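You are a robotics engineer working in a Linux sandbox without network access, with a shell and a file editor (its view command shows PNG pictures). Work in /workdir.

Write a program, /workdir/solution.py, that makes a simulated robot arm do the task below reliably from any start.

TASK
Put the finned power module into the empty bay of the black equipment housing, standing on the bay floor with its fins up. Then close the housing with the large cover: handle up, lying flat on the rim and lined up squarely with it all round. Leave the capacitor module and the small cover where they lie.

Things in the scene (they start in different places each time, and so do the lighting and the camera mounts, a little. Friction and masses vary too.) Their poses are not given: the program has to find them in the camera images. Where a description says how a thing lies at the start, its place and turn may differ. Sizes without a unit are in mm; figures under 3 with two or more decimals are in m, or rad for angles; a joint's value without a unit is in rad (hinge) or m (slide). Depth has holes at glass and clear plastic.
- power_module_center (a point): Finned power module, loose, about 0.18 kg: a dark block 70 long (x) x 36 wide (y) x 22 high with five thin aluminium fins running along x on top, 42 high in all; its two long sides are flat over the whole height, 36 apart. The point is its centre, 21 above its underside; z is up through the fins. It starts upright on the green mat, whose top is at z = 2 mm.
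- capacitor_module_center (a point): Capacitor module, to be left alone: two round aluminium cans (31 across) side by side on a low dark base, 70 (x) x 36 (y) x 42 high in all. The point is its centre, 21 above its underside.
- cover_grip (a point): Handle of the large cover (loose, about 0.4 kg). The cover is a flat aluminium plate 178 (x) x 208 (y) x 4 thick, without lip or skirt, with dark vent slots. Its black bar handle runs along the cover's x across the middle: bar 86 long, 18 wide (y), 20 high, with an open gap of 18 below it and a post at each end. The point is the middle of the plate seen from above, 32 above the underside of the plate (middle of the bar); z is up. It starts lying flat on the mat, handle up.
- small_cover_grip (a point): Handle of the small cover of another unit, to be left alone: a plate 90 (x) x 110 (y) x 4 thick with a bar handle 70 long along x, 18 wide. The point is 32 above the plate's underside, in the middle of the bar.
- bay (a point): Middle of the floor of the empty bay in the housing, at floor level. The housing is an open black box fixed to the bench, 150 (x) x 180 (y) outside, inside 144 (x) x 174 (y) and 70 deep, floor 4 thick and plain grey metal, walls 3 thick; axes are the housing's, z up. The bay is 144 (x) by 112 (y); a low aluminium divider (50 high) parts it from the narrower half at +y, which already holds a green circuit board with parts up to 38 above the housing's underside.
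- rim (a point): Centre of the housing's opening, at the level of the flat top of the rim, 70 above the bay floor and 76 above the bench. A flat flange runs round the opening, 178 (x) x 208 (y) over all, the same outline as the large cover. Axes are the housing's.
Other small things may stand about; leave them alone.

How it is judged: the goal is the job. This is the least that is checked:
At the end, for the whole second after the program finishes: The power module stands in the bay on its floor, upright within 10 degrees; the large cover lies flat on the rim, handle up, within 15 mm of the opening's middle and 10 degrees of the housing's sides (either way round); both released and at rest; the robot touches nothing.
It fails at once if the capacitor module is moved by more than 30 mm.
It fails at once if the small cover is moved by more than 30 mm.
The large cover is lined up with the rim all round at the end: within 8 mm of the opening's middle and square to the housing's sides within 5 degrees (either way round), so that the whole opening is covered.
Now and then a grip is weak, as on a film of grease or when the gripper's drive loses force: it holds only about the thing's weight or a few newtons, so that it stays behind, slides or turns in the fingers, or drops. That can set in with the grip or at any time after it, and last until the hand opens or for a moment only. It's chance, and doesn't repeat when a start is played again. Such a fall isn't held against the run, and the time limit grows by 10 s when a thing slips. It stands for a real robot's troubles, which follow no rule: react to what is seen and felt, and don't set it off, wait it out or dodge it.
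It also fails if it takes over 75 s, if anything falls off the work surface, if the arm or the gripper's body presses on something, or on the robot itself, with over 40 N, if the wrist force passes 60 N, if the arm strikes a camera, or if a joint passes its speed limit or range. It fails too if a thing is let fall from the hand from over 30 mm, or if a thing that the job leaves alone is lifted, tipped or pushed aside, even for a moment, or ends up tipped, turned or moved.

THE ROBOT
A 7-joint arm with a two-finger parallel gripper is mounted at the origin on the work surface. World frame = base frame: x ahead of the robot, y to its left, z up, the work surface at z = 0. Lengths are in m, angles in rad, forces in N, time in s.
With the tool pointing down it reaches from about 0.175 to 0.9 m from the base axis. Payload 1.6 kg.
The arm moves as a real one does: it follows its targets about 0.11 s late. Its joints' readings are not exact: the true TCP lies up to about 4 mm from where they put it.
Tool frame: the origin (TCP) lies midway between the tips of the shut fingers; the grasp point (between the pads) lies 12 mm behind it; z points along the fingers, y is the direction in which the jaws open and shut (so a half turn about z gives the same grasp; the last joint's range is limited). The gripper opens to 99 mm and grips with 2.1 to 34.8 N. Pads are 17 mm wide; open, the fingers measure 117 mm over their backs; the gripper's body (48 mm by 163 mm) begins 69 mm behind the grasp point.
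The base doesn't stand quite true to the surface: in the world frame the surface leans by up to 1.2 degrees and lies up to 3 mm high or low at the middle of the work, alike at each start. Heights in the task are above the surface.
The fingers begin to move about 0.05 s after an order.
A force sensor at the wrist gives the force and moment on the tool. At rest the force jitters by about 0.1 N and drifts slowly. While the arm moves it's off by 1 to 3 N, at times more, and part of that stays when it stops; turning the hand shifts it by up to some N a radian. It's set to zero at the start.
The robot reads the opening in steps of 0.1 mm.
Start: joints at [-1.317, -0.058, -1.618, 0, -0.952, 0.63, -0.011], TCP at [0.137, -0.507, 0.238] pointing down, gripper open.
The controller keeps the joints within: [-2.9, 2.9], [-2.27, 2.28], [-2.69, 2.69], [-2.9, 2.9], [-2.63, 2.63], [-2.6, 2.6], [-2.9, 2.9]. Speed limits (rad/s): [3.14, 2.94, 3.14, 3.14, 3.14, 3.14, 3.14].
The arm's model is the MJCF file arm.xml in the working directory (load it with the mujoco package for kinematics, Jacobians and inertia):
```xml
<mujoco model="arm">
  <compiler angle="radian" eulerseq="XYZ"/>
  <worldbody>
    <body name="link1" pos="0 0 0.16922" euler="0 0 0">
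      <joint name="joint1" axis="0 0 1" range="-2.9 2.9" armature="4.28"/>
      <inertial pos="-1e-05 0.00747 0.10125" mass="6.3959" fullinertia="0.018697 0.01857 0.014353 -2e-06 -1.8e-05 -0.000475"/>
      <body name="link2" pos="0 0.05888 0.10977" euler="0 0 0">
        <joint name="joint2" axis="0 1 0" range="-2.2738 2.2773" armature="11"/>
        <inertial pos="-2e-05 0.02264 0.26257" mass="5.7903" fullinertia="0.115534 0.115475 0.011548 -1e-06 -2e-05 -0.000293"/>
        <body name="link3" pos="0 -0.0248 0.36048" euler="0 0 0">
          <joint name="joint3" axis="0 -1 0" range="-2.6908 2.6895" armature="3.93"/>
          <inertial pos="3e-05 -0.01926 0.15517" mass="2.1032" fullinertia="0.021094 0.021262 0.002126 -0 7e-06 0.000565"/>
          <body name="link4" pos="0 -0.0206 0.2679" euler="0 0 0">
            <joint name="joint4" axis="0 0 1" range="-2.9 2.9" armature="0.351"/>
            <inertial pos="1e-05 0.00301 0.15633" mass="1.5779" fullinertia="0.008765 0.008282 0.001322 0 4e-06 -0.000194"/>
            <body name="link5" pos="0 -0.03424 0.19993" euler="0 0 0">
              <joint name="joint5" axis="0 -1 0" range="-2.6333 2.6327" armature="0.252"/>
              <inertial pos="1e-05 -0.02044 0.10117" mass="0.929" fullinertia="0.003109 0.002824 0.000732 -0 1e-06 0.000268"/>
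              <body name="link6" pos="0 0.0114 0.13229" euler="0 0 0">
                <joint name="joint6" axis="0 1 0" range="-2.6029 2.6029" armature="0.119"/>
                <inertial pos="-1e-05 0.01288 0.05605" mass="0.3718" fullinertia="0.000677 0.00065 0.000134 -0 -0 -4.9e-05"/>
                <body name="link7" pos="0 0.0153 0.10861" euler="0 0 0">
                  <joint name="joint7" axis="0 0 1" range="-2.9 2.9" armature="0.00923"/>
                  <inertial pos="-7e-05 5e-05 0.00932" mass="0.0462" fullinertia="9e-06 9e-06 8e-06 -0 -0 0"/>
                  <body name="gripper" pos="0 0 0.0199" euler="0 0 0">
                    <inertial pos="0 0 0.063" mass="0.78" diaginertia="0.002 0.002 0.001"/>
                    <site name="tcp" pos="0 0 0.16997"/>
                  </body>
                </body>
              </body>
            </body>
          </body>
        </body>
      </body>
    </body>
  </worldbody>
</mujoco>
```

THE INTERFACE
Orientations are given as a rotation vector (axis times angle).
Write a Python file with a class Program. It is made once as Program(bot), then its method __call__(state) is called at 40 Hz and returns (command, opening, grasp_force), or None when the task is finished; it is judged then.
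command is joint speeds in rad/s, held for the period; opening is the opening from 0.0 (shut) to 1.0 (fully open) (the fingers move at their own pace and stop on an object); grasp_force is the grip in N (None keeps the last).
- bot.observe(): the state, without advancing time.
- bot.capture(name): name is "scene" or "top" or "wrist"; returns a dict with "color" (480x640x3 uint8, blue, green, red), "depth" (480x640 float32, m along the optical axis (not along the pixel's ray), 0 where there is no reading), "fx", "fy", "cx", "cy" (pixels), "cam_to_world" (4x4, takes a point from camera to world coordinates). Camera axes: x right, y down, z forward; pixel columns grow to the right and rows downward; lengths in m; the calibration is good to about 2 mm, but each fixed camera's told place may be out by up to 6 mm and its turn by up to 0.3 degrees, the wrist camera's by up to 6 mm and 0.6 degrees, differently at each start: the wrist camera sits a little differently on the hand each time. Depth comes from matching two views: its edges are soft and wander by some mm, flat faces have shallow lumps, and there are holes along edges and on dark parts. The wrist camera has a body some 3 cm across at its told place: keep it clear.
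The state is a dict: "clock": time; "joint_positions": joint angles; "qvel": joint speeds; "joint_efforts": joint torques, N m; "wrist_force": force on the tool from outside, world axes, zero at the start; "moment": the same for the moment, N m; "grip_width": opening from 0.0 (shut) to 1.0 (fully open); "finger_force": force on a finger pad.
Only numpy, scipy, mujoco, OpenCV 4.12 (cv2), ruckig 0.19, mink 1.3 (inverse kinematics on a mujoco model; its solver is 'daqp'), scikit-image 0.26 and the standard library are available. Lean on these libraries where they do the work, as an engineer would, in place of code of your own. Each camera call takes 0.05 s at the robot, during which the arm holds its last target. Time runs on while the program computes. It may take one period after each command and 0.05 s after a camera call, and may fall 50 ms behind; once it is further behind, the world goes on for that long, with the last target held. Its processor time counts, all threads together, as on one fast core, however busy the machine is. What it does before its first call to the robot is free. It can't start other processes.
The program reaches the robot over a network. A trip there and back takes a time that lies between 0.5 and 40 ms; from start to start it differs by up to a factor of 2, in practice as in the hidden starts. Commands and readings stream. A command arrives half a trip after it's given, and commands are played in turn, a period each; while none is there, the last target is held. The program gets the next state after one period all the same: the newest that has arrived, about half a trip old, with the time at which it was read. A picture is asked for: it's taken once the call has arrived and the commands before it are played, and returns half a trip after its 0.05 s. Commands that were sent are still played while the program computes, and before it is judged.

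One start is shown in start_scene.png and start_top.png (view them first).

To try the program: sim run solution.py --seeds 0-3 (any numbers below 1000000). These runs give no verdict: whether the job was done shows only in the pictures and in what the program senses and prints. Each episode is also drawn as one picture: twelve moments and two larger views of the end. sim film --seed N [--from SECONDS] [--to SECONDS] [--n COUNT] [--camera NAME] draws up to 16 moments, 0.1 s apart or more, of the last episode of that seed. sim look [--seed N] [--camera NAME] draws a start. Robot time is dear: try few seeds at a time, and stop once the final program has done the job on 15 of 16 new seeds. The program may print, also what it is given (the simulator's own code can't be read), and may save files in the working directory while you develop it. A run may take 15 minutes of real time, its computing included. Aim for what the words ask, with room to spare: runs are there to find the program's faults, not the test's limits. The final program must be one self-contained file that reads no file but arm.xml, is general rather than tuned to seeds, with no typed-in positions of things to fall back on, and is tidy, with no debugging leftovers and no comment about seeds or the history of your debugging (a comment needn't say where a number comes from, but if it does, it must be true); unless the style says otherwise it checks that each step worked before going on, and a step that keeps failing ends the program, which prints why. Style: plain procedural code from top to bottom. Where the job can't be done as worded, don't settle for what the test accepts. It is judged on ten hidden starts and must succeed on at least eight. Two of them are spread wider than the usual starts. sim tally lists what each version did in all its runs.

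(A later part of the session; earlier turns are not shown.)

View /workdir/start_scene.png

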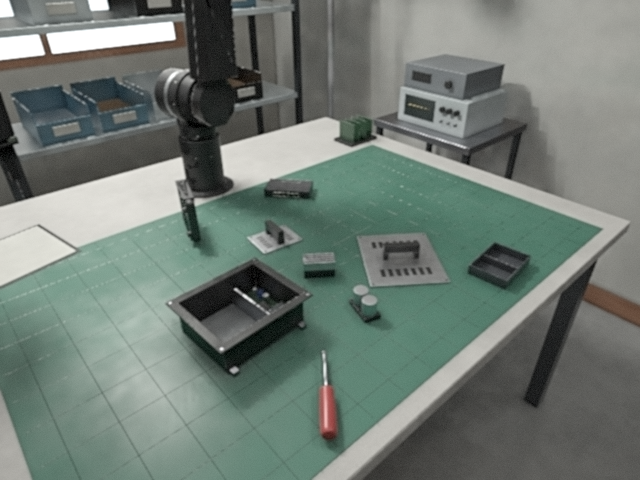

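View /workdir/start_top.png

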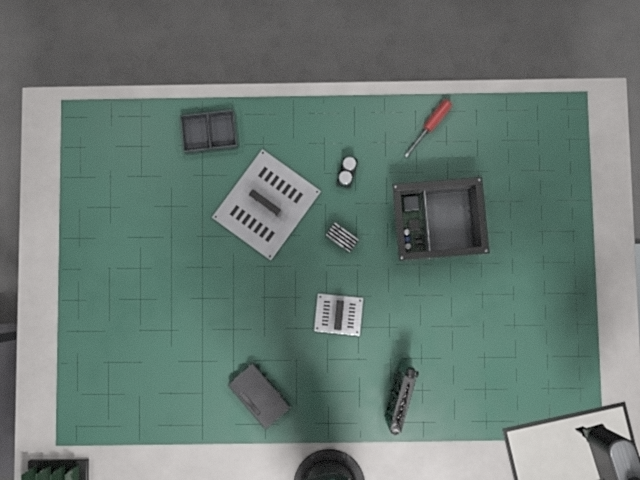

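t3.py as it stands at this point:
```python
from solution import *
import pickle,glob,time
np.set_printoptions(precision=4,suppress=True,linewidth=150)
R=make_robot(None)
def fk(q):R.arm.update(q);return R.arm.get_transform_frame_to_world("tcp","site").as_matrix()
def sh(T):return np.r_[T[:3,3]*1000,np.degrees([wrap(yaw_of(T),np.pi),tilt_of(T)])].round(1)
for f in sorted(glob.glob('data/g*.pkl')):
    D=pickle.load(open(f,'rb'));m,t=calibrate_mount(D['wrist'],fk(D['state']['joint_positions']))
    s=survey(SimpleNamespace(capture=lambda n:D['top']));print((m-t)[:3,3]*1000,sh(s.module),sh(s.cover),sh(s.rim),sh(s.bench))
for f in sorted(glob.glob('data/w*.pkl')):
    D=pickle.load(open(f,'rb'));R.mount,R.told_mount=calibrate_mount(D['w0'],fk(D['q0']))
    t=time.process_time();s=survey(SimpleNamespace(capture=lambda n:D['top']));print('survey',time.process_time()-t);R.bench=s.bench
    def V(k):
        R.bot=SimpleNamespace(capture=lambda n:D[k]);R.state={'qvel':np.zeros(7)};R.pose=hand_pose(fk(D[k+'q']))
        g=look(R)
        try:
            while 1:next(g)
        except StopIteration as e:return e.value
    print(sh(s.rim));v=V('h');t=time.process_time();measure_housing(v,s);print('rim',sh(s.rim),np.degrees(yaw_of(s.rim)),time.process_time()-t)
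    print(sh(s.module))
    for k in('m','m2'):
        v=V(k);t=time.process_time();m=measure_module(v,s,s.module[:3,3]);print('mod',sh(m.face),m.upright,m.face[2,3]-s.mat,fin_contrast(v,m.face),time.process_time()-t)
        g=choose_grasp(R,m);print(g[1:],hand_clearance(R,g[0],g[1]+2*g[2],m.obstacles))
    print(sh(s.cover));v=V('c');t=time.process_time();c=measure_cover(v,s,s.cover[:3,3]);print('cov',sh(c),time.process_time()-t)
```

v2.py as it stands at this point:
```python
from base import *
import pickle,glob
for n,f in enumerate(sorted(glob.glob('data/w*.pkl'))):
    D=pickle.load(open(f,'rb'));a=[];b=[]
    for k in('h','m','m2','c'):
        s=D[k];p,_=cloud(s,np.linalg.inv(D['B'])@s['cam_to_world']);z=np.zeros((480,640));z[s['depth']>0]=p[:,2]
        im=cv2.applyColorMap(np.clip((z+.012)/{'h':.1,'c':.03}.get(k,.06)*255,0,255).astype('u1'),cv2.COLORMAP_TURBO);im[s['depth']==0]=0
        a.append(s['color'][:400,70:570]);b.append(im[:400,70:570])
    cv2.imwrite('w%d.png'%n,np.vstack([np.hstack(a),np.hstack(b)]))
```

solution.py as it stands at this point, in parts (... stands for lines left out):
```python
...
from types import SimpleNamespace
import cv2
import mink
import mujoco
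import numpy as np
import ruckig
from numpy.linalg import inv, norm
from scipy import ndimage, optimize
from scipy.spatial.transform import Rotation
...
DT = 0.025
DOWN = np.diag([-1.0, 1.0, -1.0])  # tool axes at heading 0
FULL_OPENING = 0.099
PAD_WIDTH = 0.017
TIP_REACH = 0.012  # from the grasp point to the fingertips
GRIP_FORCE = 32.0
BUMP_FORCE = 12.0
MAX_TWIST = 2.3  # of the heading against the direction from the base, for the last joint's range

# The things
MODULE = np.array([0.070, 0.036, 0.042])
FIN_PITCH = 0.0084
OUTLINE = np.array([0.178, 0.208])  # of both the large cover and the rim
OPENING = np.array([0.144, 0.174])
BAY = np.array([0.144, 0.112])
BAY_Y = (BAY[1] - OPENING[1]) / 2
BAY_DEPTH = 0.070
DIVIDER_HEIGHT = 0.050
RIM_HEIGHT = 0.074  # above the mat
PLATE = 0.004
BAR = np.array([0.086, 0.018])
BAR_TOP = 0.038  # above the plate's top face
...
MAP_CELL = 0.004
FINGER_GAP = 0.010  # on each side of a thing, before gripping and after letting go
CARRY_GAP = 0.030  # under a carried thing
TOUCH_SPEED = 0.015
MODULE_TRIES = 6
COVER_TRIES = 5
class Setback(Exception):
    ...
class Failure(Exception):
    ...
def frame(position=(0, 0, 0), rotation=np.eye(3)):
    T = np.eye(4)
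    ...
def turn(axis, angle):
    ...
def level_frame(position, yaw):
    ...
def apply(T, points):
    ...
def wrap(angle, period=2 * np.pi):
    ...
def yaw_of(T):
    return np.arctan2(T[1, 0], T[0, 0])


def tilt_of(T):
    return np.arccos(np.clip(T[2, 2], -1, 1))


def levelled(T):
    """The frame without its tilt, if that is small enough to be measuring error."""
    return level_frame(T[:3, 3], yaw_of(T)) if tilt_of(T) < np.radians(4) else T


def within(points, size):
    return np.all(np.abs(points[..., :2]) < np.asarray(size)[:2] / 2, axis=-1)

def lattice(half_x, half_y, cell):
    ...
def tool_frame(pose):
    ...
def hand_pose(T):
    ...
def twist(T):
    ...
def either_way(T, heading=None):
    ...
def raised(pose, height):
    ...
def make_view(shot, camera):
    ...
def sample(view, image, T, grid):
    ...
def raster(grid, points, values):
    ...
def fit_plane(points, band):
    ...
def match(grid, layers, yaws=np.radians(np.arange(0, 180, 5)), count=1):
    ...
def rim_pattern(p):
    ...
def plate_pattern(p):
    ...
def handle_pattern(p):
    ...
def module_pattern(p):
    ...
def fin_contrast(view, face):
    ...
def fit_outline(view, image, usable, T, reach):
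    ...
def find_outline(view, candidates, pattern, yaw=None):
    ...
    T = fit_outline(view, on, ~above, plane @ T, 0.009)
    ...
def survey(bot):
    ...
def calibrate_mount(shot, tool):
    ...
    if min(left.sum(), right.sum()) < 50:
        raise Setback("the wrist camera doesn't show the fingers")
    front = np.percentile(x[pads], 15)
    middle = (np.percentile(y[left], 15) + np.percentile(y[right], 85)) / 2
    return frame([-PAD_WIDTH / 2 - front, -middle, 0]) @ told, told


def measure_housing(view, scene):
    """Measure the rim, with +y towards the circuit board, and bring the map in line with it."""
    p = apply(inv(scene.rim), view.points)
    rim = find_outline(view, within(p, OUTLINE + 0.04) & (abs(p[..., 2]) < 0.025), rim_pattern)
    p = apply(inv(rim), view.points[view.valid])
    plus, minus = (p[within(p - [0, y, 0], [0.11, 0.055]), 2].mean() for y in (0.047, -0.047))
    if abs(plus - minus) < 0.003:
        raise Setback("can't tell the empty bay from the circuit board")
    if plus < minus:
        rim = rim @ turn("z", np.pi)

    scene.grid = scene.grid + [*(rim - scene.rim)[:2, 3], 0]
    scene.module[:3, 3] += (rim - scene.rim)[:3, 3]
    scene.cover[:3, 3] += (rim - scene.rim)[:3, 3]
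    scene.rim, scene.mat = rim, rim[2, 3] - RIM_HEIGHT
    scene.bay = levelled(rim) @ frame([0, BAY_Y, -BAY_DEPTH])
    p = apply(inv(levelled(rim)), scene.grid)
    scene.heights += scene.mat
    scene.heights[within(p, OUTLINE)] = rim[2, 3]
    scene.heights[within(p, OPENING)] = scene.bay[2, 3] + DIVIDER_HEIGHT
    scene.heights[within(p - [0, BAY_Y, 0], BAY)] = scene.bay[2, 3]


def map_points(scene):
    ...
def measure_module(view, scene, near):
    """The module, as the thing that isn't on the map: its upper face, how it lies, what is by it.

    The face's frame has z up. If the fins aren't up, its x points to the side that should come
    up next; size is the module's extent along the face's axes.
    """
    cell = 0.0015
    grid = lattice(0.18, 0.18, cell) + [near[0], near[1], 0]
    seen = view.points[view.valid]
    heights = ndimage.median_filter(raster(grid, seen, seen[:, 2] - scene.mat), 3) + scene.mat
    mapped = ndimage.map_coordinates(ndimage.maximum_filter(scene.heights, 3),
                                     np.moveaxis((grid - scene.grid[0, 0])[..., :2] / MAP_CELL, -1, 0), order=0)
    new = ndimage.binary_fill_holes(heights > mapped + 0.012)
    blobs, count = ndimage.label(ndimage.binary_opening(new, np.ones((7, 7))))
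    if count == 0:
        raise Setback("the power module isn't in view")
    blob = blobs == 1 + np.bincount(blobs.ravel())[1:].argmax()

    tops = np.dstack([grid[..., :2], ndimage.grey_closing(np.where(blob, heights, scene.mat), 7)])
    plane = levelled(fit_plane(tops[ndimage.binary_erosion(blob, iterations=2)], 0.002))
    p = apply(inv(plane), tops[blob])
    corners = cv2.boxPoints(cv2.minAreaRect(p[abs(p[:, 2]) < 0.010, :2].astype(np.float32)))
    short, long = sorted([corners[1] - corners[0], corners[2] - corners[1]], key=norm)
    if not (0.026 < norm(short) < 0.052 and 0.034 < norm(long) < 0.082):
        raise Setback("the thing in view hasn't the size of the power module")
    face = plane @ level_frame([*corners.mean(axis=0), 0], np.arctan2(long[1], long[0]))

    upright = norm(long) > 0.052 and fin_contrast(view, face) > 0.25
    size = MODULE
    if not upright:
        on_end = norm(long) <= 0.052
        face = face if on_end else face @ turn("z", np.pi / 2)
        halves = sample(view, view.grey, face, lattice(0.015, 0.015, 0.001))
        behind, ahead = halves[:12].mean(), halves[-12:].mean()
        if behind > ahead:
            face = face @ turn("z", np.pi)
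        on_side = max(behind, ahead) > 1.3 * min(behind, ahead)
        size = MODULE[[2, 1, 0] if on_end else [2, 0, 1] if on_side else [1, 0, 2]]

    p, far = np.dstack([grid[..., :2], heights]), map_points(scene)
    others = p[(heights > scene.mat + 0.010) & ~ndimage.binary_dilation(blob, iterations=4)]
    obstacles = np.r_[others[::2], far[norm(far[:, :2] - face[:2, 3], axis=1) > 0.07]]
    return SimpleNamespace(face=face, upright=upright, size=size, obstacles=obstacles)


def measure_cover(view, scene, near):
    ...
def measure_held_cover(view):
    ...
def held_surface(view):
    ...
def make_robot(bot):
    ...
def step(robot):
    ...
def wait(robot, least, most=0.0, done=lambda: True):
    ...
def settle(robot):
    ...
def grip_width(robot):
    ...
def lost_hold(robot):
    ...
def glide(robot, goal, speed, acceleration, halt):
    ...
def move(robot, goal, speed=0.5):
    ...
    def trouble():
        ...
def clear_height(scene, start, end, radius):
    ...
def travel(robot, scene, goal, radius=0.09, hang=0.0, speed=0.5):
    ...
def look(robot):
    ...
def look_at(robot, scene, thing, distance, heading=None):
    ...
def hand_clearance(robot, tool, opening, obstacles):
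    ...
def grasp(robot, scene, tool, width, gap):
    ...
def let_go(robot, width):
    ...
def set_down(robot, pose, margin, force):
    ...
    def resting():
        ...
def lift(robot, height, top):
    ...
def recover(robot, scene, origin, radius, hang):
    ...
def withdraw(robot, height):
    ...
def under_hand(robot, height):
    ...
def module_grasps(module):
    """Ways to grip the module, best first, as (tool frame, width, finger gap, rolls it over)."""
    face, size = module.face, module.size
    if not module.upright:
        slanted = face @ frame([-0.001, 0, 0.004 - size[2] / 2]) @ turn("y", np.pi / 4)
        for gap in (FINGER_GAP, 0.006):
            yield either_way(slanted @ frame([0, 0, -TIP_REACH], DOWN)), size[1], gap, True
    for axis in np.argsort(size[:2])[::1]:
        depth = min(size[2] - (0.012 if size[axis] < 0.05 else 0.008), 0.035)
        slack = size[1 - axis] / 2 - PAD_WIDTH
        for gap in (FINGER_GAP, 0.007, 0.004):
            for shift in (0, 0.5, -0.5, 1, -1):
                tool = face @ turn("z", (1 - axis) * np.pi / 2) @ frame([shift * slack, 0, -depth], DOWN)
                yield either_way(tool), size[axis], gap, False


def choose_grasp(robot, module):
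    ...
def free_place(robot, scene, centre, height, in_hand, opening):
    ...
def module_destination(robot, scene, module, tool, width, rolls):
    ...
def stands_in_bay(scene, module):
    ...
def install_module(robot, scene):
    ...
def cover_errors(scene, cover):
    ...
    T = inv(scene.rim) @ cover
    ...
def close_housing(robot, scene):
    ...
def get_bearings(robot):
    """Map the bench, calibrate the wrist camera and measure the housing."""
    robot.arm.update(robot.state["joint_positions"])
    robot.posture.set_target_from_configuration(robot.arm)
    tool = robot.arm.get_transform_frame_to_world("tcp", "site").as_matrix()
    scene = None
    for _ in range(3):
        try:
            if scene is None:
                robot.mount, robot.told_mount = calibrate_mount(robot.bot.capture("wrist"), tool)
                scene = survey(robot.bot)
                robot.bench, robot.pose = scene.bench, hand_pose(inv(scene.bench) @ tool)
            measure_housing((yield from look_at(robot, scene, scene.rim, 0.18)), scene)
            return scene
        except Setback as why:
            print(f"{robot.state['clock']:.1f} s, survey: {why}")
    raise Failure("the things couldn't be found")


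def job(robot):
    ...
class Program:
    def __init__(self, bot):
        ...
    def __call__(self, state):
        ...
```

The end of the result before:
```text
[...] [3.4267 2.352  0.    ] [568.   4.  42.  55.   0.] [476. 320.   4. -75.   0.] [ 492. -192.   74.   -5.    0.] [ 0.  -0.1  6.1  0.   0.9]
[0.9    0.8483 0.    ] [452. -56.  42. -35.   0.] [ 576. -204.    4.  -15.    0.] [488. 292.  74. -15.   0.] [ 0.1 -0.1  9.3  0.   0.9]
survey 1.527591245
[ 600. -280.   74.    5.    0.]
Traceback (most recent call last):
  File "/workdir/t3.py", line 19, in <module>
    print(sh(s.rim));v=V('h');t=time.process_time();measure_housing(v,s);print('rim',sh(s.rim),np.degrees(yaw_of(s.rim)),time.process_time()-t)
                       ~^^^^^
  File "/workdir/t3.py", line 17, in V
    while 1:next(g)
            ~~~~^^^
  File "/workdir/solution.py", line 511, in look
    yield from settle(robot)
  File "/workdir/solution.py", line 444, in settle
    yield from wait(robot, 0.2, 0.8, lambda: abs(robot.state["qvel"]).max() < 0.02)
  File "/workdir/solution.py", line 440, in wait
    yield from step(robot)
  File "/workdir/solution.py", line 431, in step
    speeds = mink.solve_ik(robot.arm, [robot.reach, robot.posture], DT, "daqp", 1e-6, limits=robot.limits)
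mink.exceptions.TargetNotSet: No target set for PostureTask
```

```bash
cd /workdir; sed -i 's/^R=make_robot(None)/R=make_robot(None);R.posture.set_target(np.zeros(7))/' t3.py; python t3.py | tail -n +7; wc -l solution.py
```

```text
survey 1.5071473380000011
[ 600. -280.   74.    5.    0.]
rim [ 599.3 -277.3   73.     2.6    0.4] 2.5597840491262187 0.8983853820000007
[539.3 -85.3  41.   40.    0. ]
mod [539.5 -88.7  37.3  40.2   0. ] True 0.03829113141677369 1.0525849111924375 0.11560237199999968
(np.float64(0.036), 0.01, False) 0.014681087523146038
mod [538.5 -90.2  38.   40.4   0. ] True 0.038937798168590054 0.9298411746751964 0.17031784600000144
(np.float64(0.036), 0.01, False) 0.014313200239633847
[431.3 290.7   3.  -80.    0. ]
cov [433.  289.1   4.7 -78.1   0.2] 0.6733496839999997
survey 1.5172135150000017
[488. 292.  74. -15.   0.]
rim [491.4 286.9  70.4 -14.5   0.2] -14.506170310197843 0.7774724960000015
[455.4 -61.1  38.4 -35.    0. ]
mod [457.  -56.3  33.5 -32.6   0. ] True 0.037080858174358584 0.9788327367486003 0.1773618959999972
(np.float64(0.036), 0.01, False) 0.04593922856400582
mod [455.1 -55.2  34.3 -33.7   0. ] True 0.03789830382724561 0.8918365348667859 0.12585324400000175
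(np.float64(0.036), 0.01, False) 0.03453027765167624
[ 579.4 -209.1    0.4  -15.     0. ]
cov [ 582.2 -204.1    0.5  -16.3    0.1] 0.6383525369999994
survey 1.555194973999999
[596. 332.  74. -15.   0.]
rim [586.5 325.2  77.2 -14.5   0.4] -14.529476062665344 0.8012266610000012
[606.5  81.2  45.2  40.    0. ]
mod [610.7  86.5  40.9  37.9   0. ] True 0.03770200472202373 1.1520961985233487 0.19469306199999892
(np.float64(0.036), 0.01, False) 0.05334781150922056
mod [608.7  86.2  41.7  38.9   0. ] True 0.038540146143084854 1.1597617355486904 0.12066812900000201
(np.float64(0.036), 0.01, False) 0.03608918023965706
[ 506.5 -254.8    7.2   20.     0. ]
cov [ 508.5 -247.8    7.6   17.2    0.4] 0.6802234739999982
790 solution.py
```

```bash
cd /workdir; python - <<'E'
s=open('solution.py').read()
s=s.replace("FIN_PITCH = 0.0084\n","FIN_PITCH = 0.0084\nFIN_SAG = 0.0035  # soft depth edges make the thin fins look this much lower\n")
s=s.replace("""    size = MODULE
    if not upright:
""","""    if upright:
        face, size = face @ frame([0, 0, FIN_SAG]), MODULE
    else:
""").replace("np.argsort(size[:2])[::1]","np.argsort(size[:2])")
open('solution.py','w').write(s)
E
cat > dbg_tail.py <<'E'

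# ---- development wrapper
import pickle, time, inspect
_P=Program; _CUR={}
def _fmt(x):
    if isinstance(x,np.ndarray) and x.shape==(4,4): return str(np.r_[x[:3,3]*1000,np.degrees([yaw_of(x),tilt_of(x)])].round(1))
    if isinstance(x,SimpleNamespace): return _fmt(x.face)+f' up={x.upright} {x.size}'
    if isinstance(x,tuple): return ' '.join(map(_fmt,x))
    return str(np.round(x,4)) if x is not None else ''
def _trace(name):
    f=globals()[name]
    def g(*a,**k):
        r=f(*a,**k); print(f"  {_CUR['r'].state['clock']:.1f} {name} {_fmt(r)}", _fmt(a[1].rim) if name=='measure_housing' else ''); return r
    globals()[name]=g
np.set_printoptions(suppress=True,linewidth=200)
for _n in 'measure_housing measure_module measure_cover measure_held_cover held_surface choose_grasp cover_errors'.split(): _trace(_n)
class Program(_P):
    def __init__(s,bot):
        s.shots=[];s.log=[]
        def cap(n):
            c=bot.capture(n);s.shots.append((s.robot.state['clock'],n,c));return c
        super().__init__(SimpleNamespace(capture=cap));_CUR['r']=s.robot
    def __call__(s,st):
        try: o=super().__call__(st)
        except Exception:
            s.save();raise
        s.log.append((dict(st),s.robot.pose.copy() if hasattr(s.robot,'pose') else None,s.robot.opening,s.robot.held))
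        if o is None: s.save()
        return o
    def save(s):
        n='data/r%d.pkl'%(time.time()*1000%10000000);print('saved',n)
        pickle.dump(dict(shots=s.shots,log=s.log,bench=s.robot.bench),open(n,'wb'))
E
cat solution.py dbg_tail.py > dbg.py; sim run dbg.py --seeds 0-1
```

```text
seed 0: stopped at 4.09 s: the program stopped with an error, or used up its computing time (4.09 s, 0.63 s of it while the program computed)
  peaks (forces smoothed over 0.04 s; joint_speed as a share of its limit): {'wrist_N': 1.32, 'joint_speed': 0.41}
  printed:
    Traceback (most recent call last):
      File "/workdir/dbg.py", line 816, in __call__
        try: o=super().__call__(st)
               ~~~~~~~~~~~~~~~~^^^^
      File "/workdir/dbg.py", line 792, in __call__
        return next(self.commands, None)
      File "/workdir/dbg.py", line 777, in job
        yield from install_module(robot, scene)
      File "/workdir/dbg.py", line 688, in install_module
        tool, width, gap, rolls = choose_grasp(robot, module)
                                  ~~~~~~~~~~~~^^^^^^^^^^^^^^^
      File "/workdir/dbg.py", line 805, in g
        r=f(*a,**k); print(f"  {_CUR['r'].state['clock']:.1f} {name} {_fmt(r)}", _fmt(a[1].rim) if name=='measure_housing' else ''); return r
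                                                                      ~~~~^^^
      File "/workdir/dbg.py", line 800, in _fmt
        if isinstance(x,tuple): return ' '.join(map(_fmt,x))
                                       ~~~~~~~~^^^^^^^^^^^^^
      File "/workdir/dbg.py", line 801, in _fmt
        return str(np.round(x,4)) if x is not None else ''
                   ~~~~~~~~^^^^^
    numpy._core._exceptions._UFuncOutputCastingError: Cannot cast ufunc 'multiply' output from dtype('float64') to dtype('bool') with casting rule 'same_kind'
      2.2 measure_housing  [ 582.7 -288.9   73.7  -16.8    0.3]
      4.0 measure_module [705.5  94.4  40.2 -44.9   5.5] up=True [0.07  0.036 0.042] 
    saved data/r6873142.pkl
seed 1: stopped at 4.98 s: the program stopped with an error, or used up its computing time (4.98 s, 0.6 s of it while the program computed)
  peaks (forces smoothed over 0.04 s; joint_speed as a share of its limit): {'wrist_N': 1.28, 'joint_speed': 0.47}
  printed:
    Traceback (most recent call last):
      File "/workdir/dbg.py", line 816, in __call__
        try: o=super().__call__(st)
               ~~~~~~~~~~~~~~~~^^^^
      File "/workdir/dbg.py", line 792, in __call__
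        return next(self.commands, None)
      File "/workdir/dbg.py", line 777, in job
        yield from install_module(robot, scene)
      File "/workdir/dbg.py", line 688, in install_module
        tool, width, gap, rolls = choose_grasp(robot, module)
                                  ~~~~~~~~~~~~^^^^^^^^^^^^^^^
      File "/workdir/dbg.py", line 805, in g
        r=f(*a,**k); print(f"  {_CUR['r'].state['clock']:.1f} {name} {_fmt(r)}", _fmt(a[1].rim) if name=='measure_housing' else ''); return r
                                                                      ~~~~^^^
      File "/workdir/dbg.py", line 800, in _fmt
        if isinstance(x,tuple): return ' '.join(map(_fmt,x))
                                       ~~~~~~~~^^^^^^^^^^^^^
      File "/workdir/dbg.py", line 801, in _fmt
        return str(np.round(x,4)) if x is not None else ''
                   ~~~~~~~~^^^^^
    numpy._core._exceptions._UFuncOutputCastingError: Cannot cast ufunc 'multiply' output from dtype('float64') to dtype('bool') with casting rule 'same_kind'
      3.2 measure_housing  [562.  342.3  78.9  15.4   0.3]
      4.9 measure_module [472.8  40.7  46.2 -74.5   0. ] up=True [0.07  0.036 0.042] 
    saved data/r6873870.pkl
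seed 0 drawn, picture: /workdir/pics/film_11_0.png
seed 1 drawn, picture: /workdir/pics/film_11_1.png
2 run
```

```bash
cd /workdir; sed -i 's/return str(np.round(x,4)) if/return str(np.round(1.0*x,4)) if/' dbg_tail.py
cat > t4.py <<'E'
import solution as S
from solution import *
import pickle,glob
R=make_robot(None)
def fk(q):R.arm.update(q);return R.arm.get_transform_frame_to_world("tcp","site").as_matrix()
fp=S.fit_plane
for f in sorted(glob.glob('data/r*.pkl'))+sorted(glob.glob('data/w*.pkl')):
    D=pickle.load(open(f,'rb'))
    if 'shots' in D: w0,top,h,m=[s[2] for s in D['shots'][:4]];q0=D['log'][0][0]['joint_positions']
    else: w0,top,h,m,q0=[D[k] for k in('w0','top','h','m','q0')]
    mo,to=calibrate_mount(w0,fk(q0));S.fit_plane=fp;s=survey(SimpleNamespace(capture=lambda n:top))
    V=lambda c:make_view(c,inv(s.bench)@c['cam_to_world']@inv(to)@mo)
    measure_housing(V(h),s)
    def g(p,b):
        print([round(np.degrees(tilt_of(fp(p,b))),1) for b in(.001,.002,.003,.005)],np.percentile(p[:,2]-s.mat,[5,25,50,75,95]).round(4));return fp(p,b)
    S.fit_plane=g;v=V(m);v.valid&=v.points[...,2]<.1;measure_module(v,s,s.module[:3,3])
E
python t4.py
```

```text
[np.float64(5.2), np.float64(5.5), np.float64(4.3), np.float64(3.9)] [0.0307 0.0359 0.0367 0.0379 0.0388]
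[np.float64(0.1), np.float64(0.9), np.float64(0.9), np.float64(1.4)] [0.0334 0.037  0.0376 0.0383 0.0395]
[np.float64(2.3), np.float64(2.8), np.float64(2.0), np.float64(2.0)] [0.0321 0.0371 0.0381 0.0387 0.0394]
[np.float64(4.8), np.float64(3.8), np.float64(3.3), np.float64(2.7)] [0.0311 0.0356 0.037  0.0378 0.0387]
[np.float64(4.9), np.float64(3.8), np.float64(3.2), np.float64(2.4)] [0.0306 0.0362 0.0374 0.0382 0.0394]
```

```bash
cd /workdir; python - <<'E'
s=open('solution.py').read()
s=s.replace('''def levelled(T):
    """The frame without its tilt, if that is small enough to be measuring error."""
    return level_frame(T[:3, 3], yaw_of(T)) if tilt_of(T) < np.radians(4) else T''','''def levelled(T, degrees=2):
    """The frame without its tilt, if that is small enough to be measuring error."""
    return level_frame(T[:3, 3], yaw_of(T)) if tilt_of(T) < np.radians(degrees) else T''')
s=s.replace("iterations=2)], 0.002))","iterations=4)], 0.003), degrees=7)")
open('solution.py','w').write(s)
E
python t4.py; cat solution.py dbg_tail.py > dbg.py; sim run dbg.py --seeds 0-1
```

```text
[np.float64(5.5), np.float64(5.9), np.float64(5.4), np.float64(5.2)] [0.0349 0.036  0.0371 0.038  0.0388]
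[np.float64(0.3), np.float64(0.7), np.float64(0.9), np.float64(1.0)] [0.036  0.037  0.0376 0.0382 0.0395]
[np.float64(2.5), np.float64(2.8), np.float64(2.1), np.float64(2.2)] [0.0357 0.0379 0.0383 0.0387 0.0394]
[np.float64(4.7), np.float64(4.3), np.float64(4.1), np.float64(3.9)] [0.035  0.0357 0.0373 0.0381 0.0387]
[np.float64(5.0), np.float64(3.8), np.float64(3.1), np.float64(3.4)] [0.0354 0.0372 0.0378 0.0383 0.0394]
seed 0: ran (30.86 s, 0.67 s of it while the program computed)
  peaks (forces smoothed over 0.04 s; joint_speed as a share of its limit): {'wrist_N': 10.85, 'joint_speed': 0.49}
  printed:
      2.2 measure_housing  [ 582.8 -288.8   73.7  -16.8    0.3]
      3.9 measure_module [704.5  93.2  40.3 -45.    0. ] up=True [0.07  0.036 0.042] 
      3.9 choose_grasp [704.5  93.2  10.3 135.  180. ] 0.036 0.01 0.0 
      6.5 held_surface 0.0301 
      7.7 held_surface 0.03 
    14.9 s, power module: the thing in view hasn't the size of the power module
      15.9 measure_module [ 573.6 -316.7   41.2  -15.9    0. ] up=True [0.07  0.036 0.042] 
      16.9 measure_module [ 573.4 -318.2   43.6  -15.9    0. ] up=True [0.07  0.036 0.042] 
      18.9 measure_cover [543.4 268.8   2.9 126.4   0.5] 
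      18.9 cover_errors [0.5587 0.0775 0.6419 0.0067] 
      21.7 held_surface 0.0264 
      22.8 held_surface 0.0264 
      25.2 measure_held_cover [  0.2   0.2  12.2 179.9 179.5] 
      29.4 measure_cover [ 582.7 -288.    77.7  163.1    0.3] 
      29.4 cover_errors [0.0008 0.     0.0022 0.0005] 
    Done: the module stands in the bay and the cover lies on the rim, 0.8 mm off centre and 0.1 degrees off square.
    saved data/r6950040.pkl
seed 1: ran (29.9 s, 0.46 s of it while the program computed)
  peaks (forces smoothed over 0.04 s; joint_speed as a share of its limit): {'wrist_N': 11.45, 'joint_speed': 0.47}
  printed:
      3.0 measure_housing  [562.  342.3  79.   15.3   0.3]
      4.6 measure_module [472.5  40.6  45.8 -76.    0. ] up=True [0.07  0.036 0.042] 
      4.6 choose_grasp [472.5  40.6  15.8 104.  180. ] 0.036 0.01 0.0 
      7.3 held_surface 0.0304 
      8.5 held_surface 0.0301 
      15.9 measure_module [570.4 312.6  48.4  16.7   0. ] up=True [0.07  0.036 0.042] 
      17.8 measure_cover [ 556.2 -247.2   11.8   18.6    0.3] 
      17.8 cover_errors [0.5892 0.0742 0.0565 0.0007] 
      20.5 held_surface 0.0258 
      21.6 held_surface 0.0257 
      24.1 measure_held_cover [ -1.8  -0.   12.6 179.9 179.7] 
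      28.4 measure_cover [561.9 342.2  83.   15.4   0.3] 
      28.4 cover_errors [0.0002 0.     0.0008 0.0009] 
    Done: the module stands in the bay and the cover lies on the rim, 0.2 mm off centre and 0.0 degrees off square.
    saved data/r6948786.pkl
seed 0 drawn, picture: /workdir/pics/film_13_0.png
seed 1 drawn, picture: /workdir/pics/film_13_1.png
2 run
```

View /workdir/pics/film_13_0.png

```bash
cd /workdir; cat > pl.py <<'E'
import pickle,sys,cv2,numpy as np
from solution import *
D=pickle.load(open(sys.argv[1],'rb'));L=D['log']
R=make_robot(None)
def fk(q):R.arm.update(q);return inv(D['bench'])@R.arm.get_transform_frame_to_world("tcp","site").as_matrix()
t=np.array([l[0]['clock'] for l in L])
t0,t1=(float(sys.argv[2]),float(sys.argv[3])) if len(sys.argv)>3 else (0,t[-1])
def panel(ys,lo,hi,name):
    im=np.full((200,1600,3),255,'u1')
    for k in range(int(t0)+1,int(t1)+1):
        x=int((k-t0)/(t1-t0)*1600);cv2.line(im,(x,0),(x,200),(225,)*3);cv2.putText(im,str(k),(x,195),0,.35,(0,0,0))
    y0=int(199-(0-lo)/(hi-lo)*199);cv2.line(im,(0,y0),(1600,y0),(180,)*3)
    for y,c in zip(ys,[(0,0,255),(0,160,0),(255,0,0)]):
        cv2.polylines(im,[np.c_[(t-t0)/(t1-t0)*1600,199-(np.array(y)-lo)/(hi-lo)*199].astype('i4')],False,c)
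    cv2.putText(im,f'{name} {lo}..{hi}',(5,15),0,.5,(0,0,0));return im
F=np.array([l[0]['wrist_force'] for l in L])
cv2.imwrite('a.png',np.vstack([panel(F.T,-12,12,'F'),panel([[l[0]['grip_width']*99 for l in L],[l[0]['finger_force'] for l in L]],0,100,'width,ff'),
 panel([[fk(l[0]['joint_positions'])[2,3] for l in L],[l[1][2] for l in L]],0,.3,'z'),panel(np.array([l[0]['moment'] for l in L]).T,-1,1,'M')]))
S=[s for s in D['shots'] if s[1]=='wrist' and t0<=s[0]<=t1][-16:];ims=[]
for c,n,s in S:
    im=cv2.resize(s['color'],(480,360));cv2.putText(im,'%.1f'%c,(5,25),0,.8,(0,255,255),2);ims.append(im)
while len(ims)%4:ims.append(0*ims[0])
cv2.imwrite('b.png',np.vstack([np.hstack(ims[i:i+4]) for i in range(0,len(ims),4)]))
E
python pl.py data/r6950040.pkl
```

View /workdir/a.png

View /workdir/b.png

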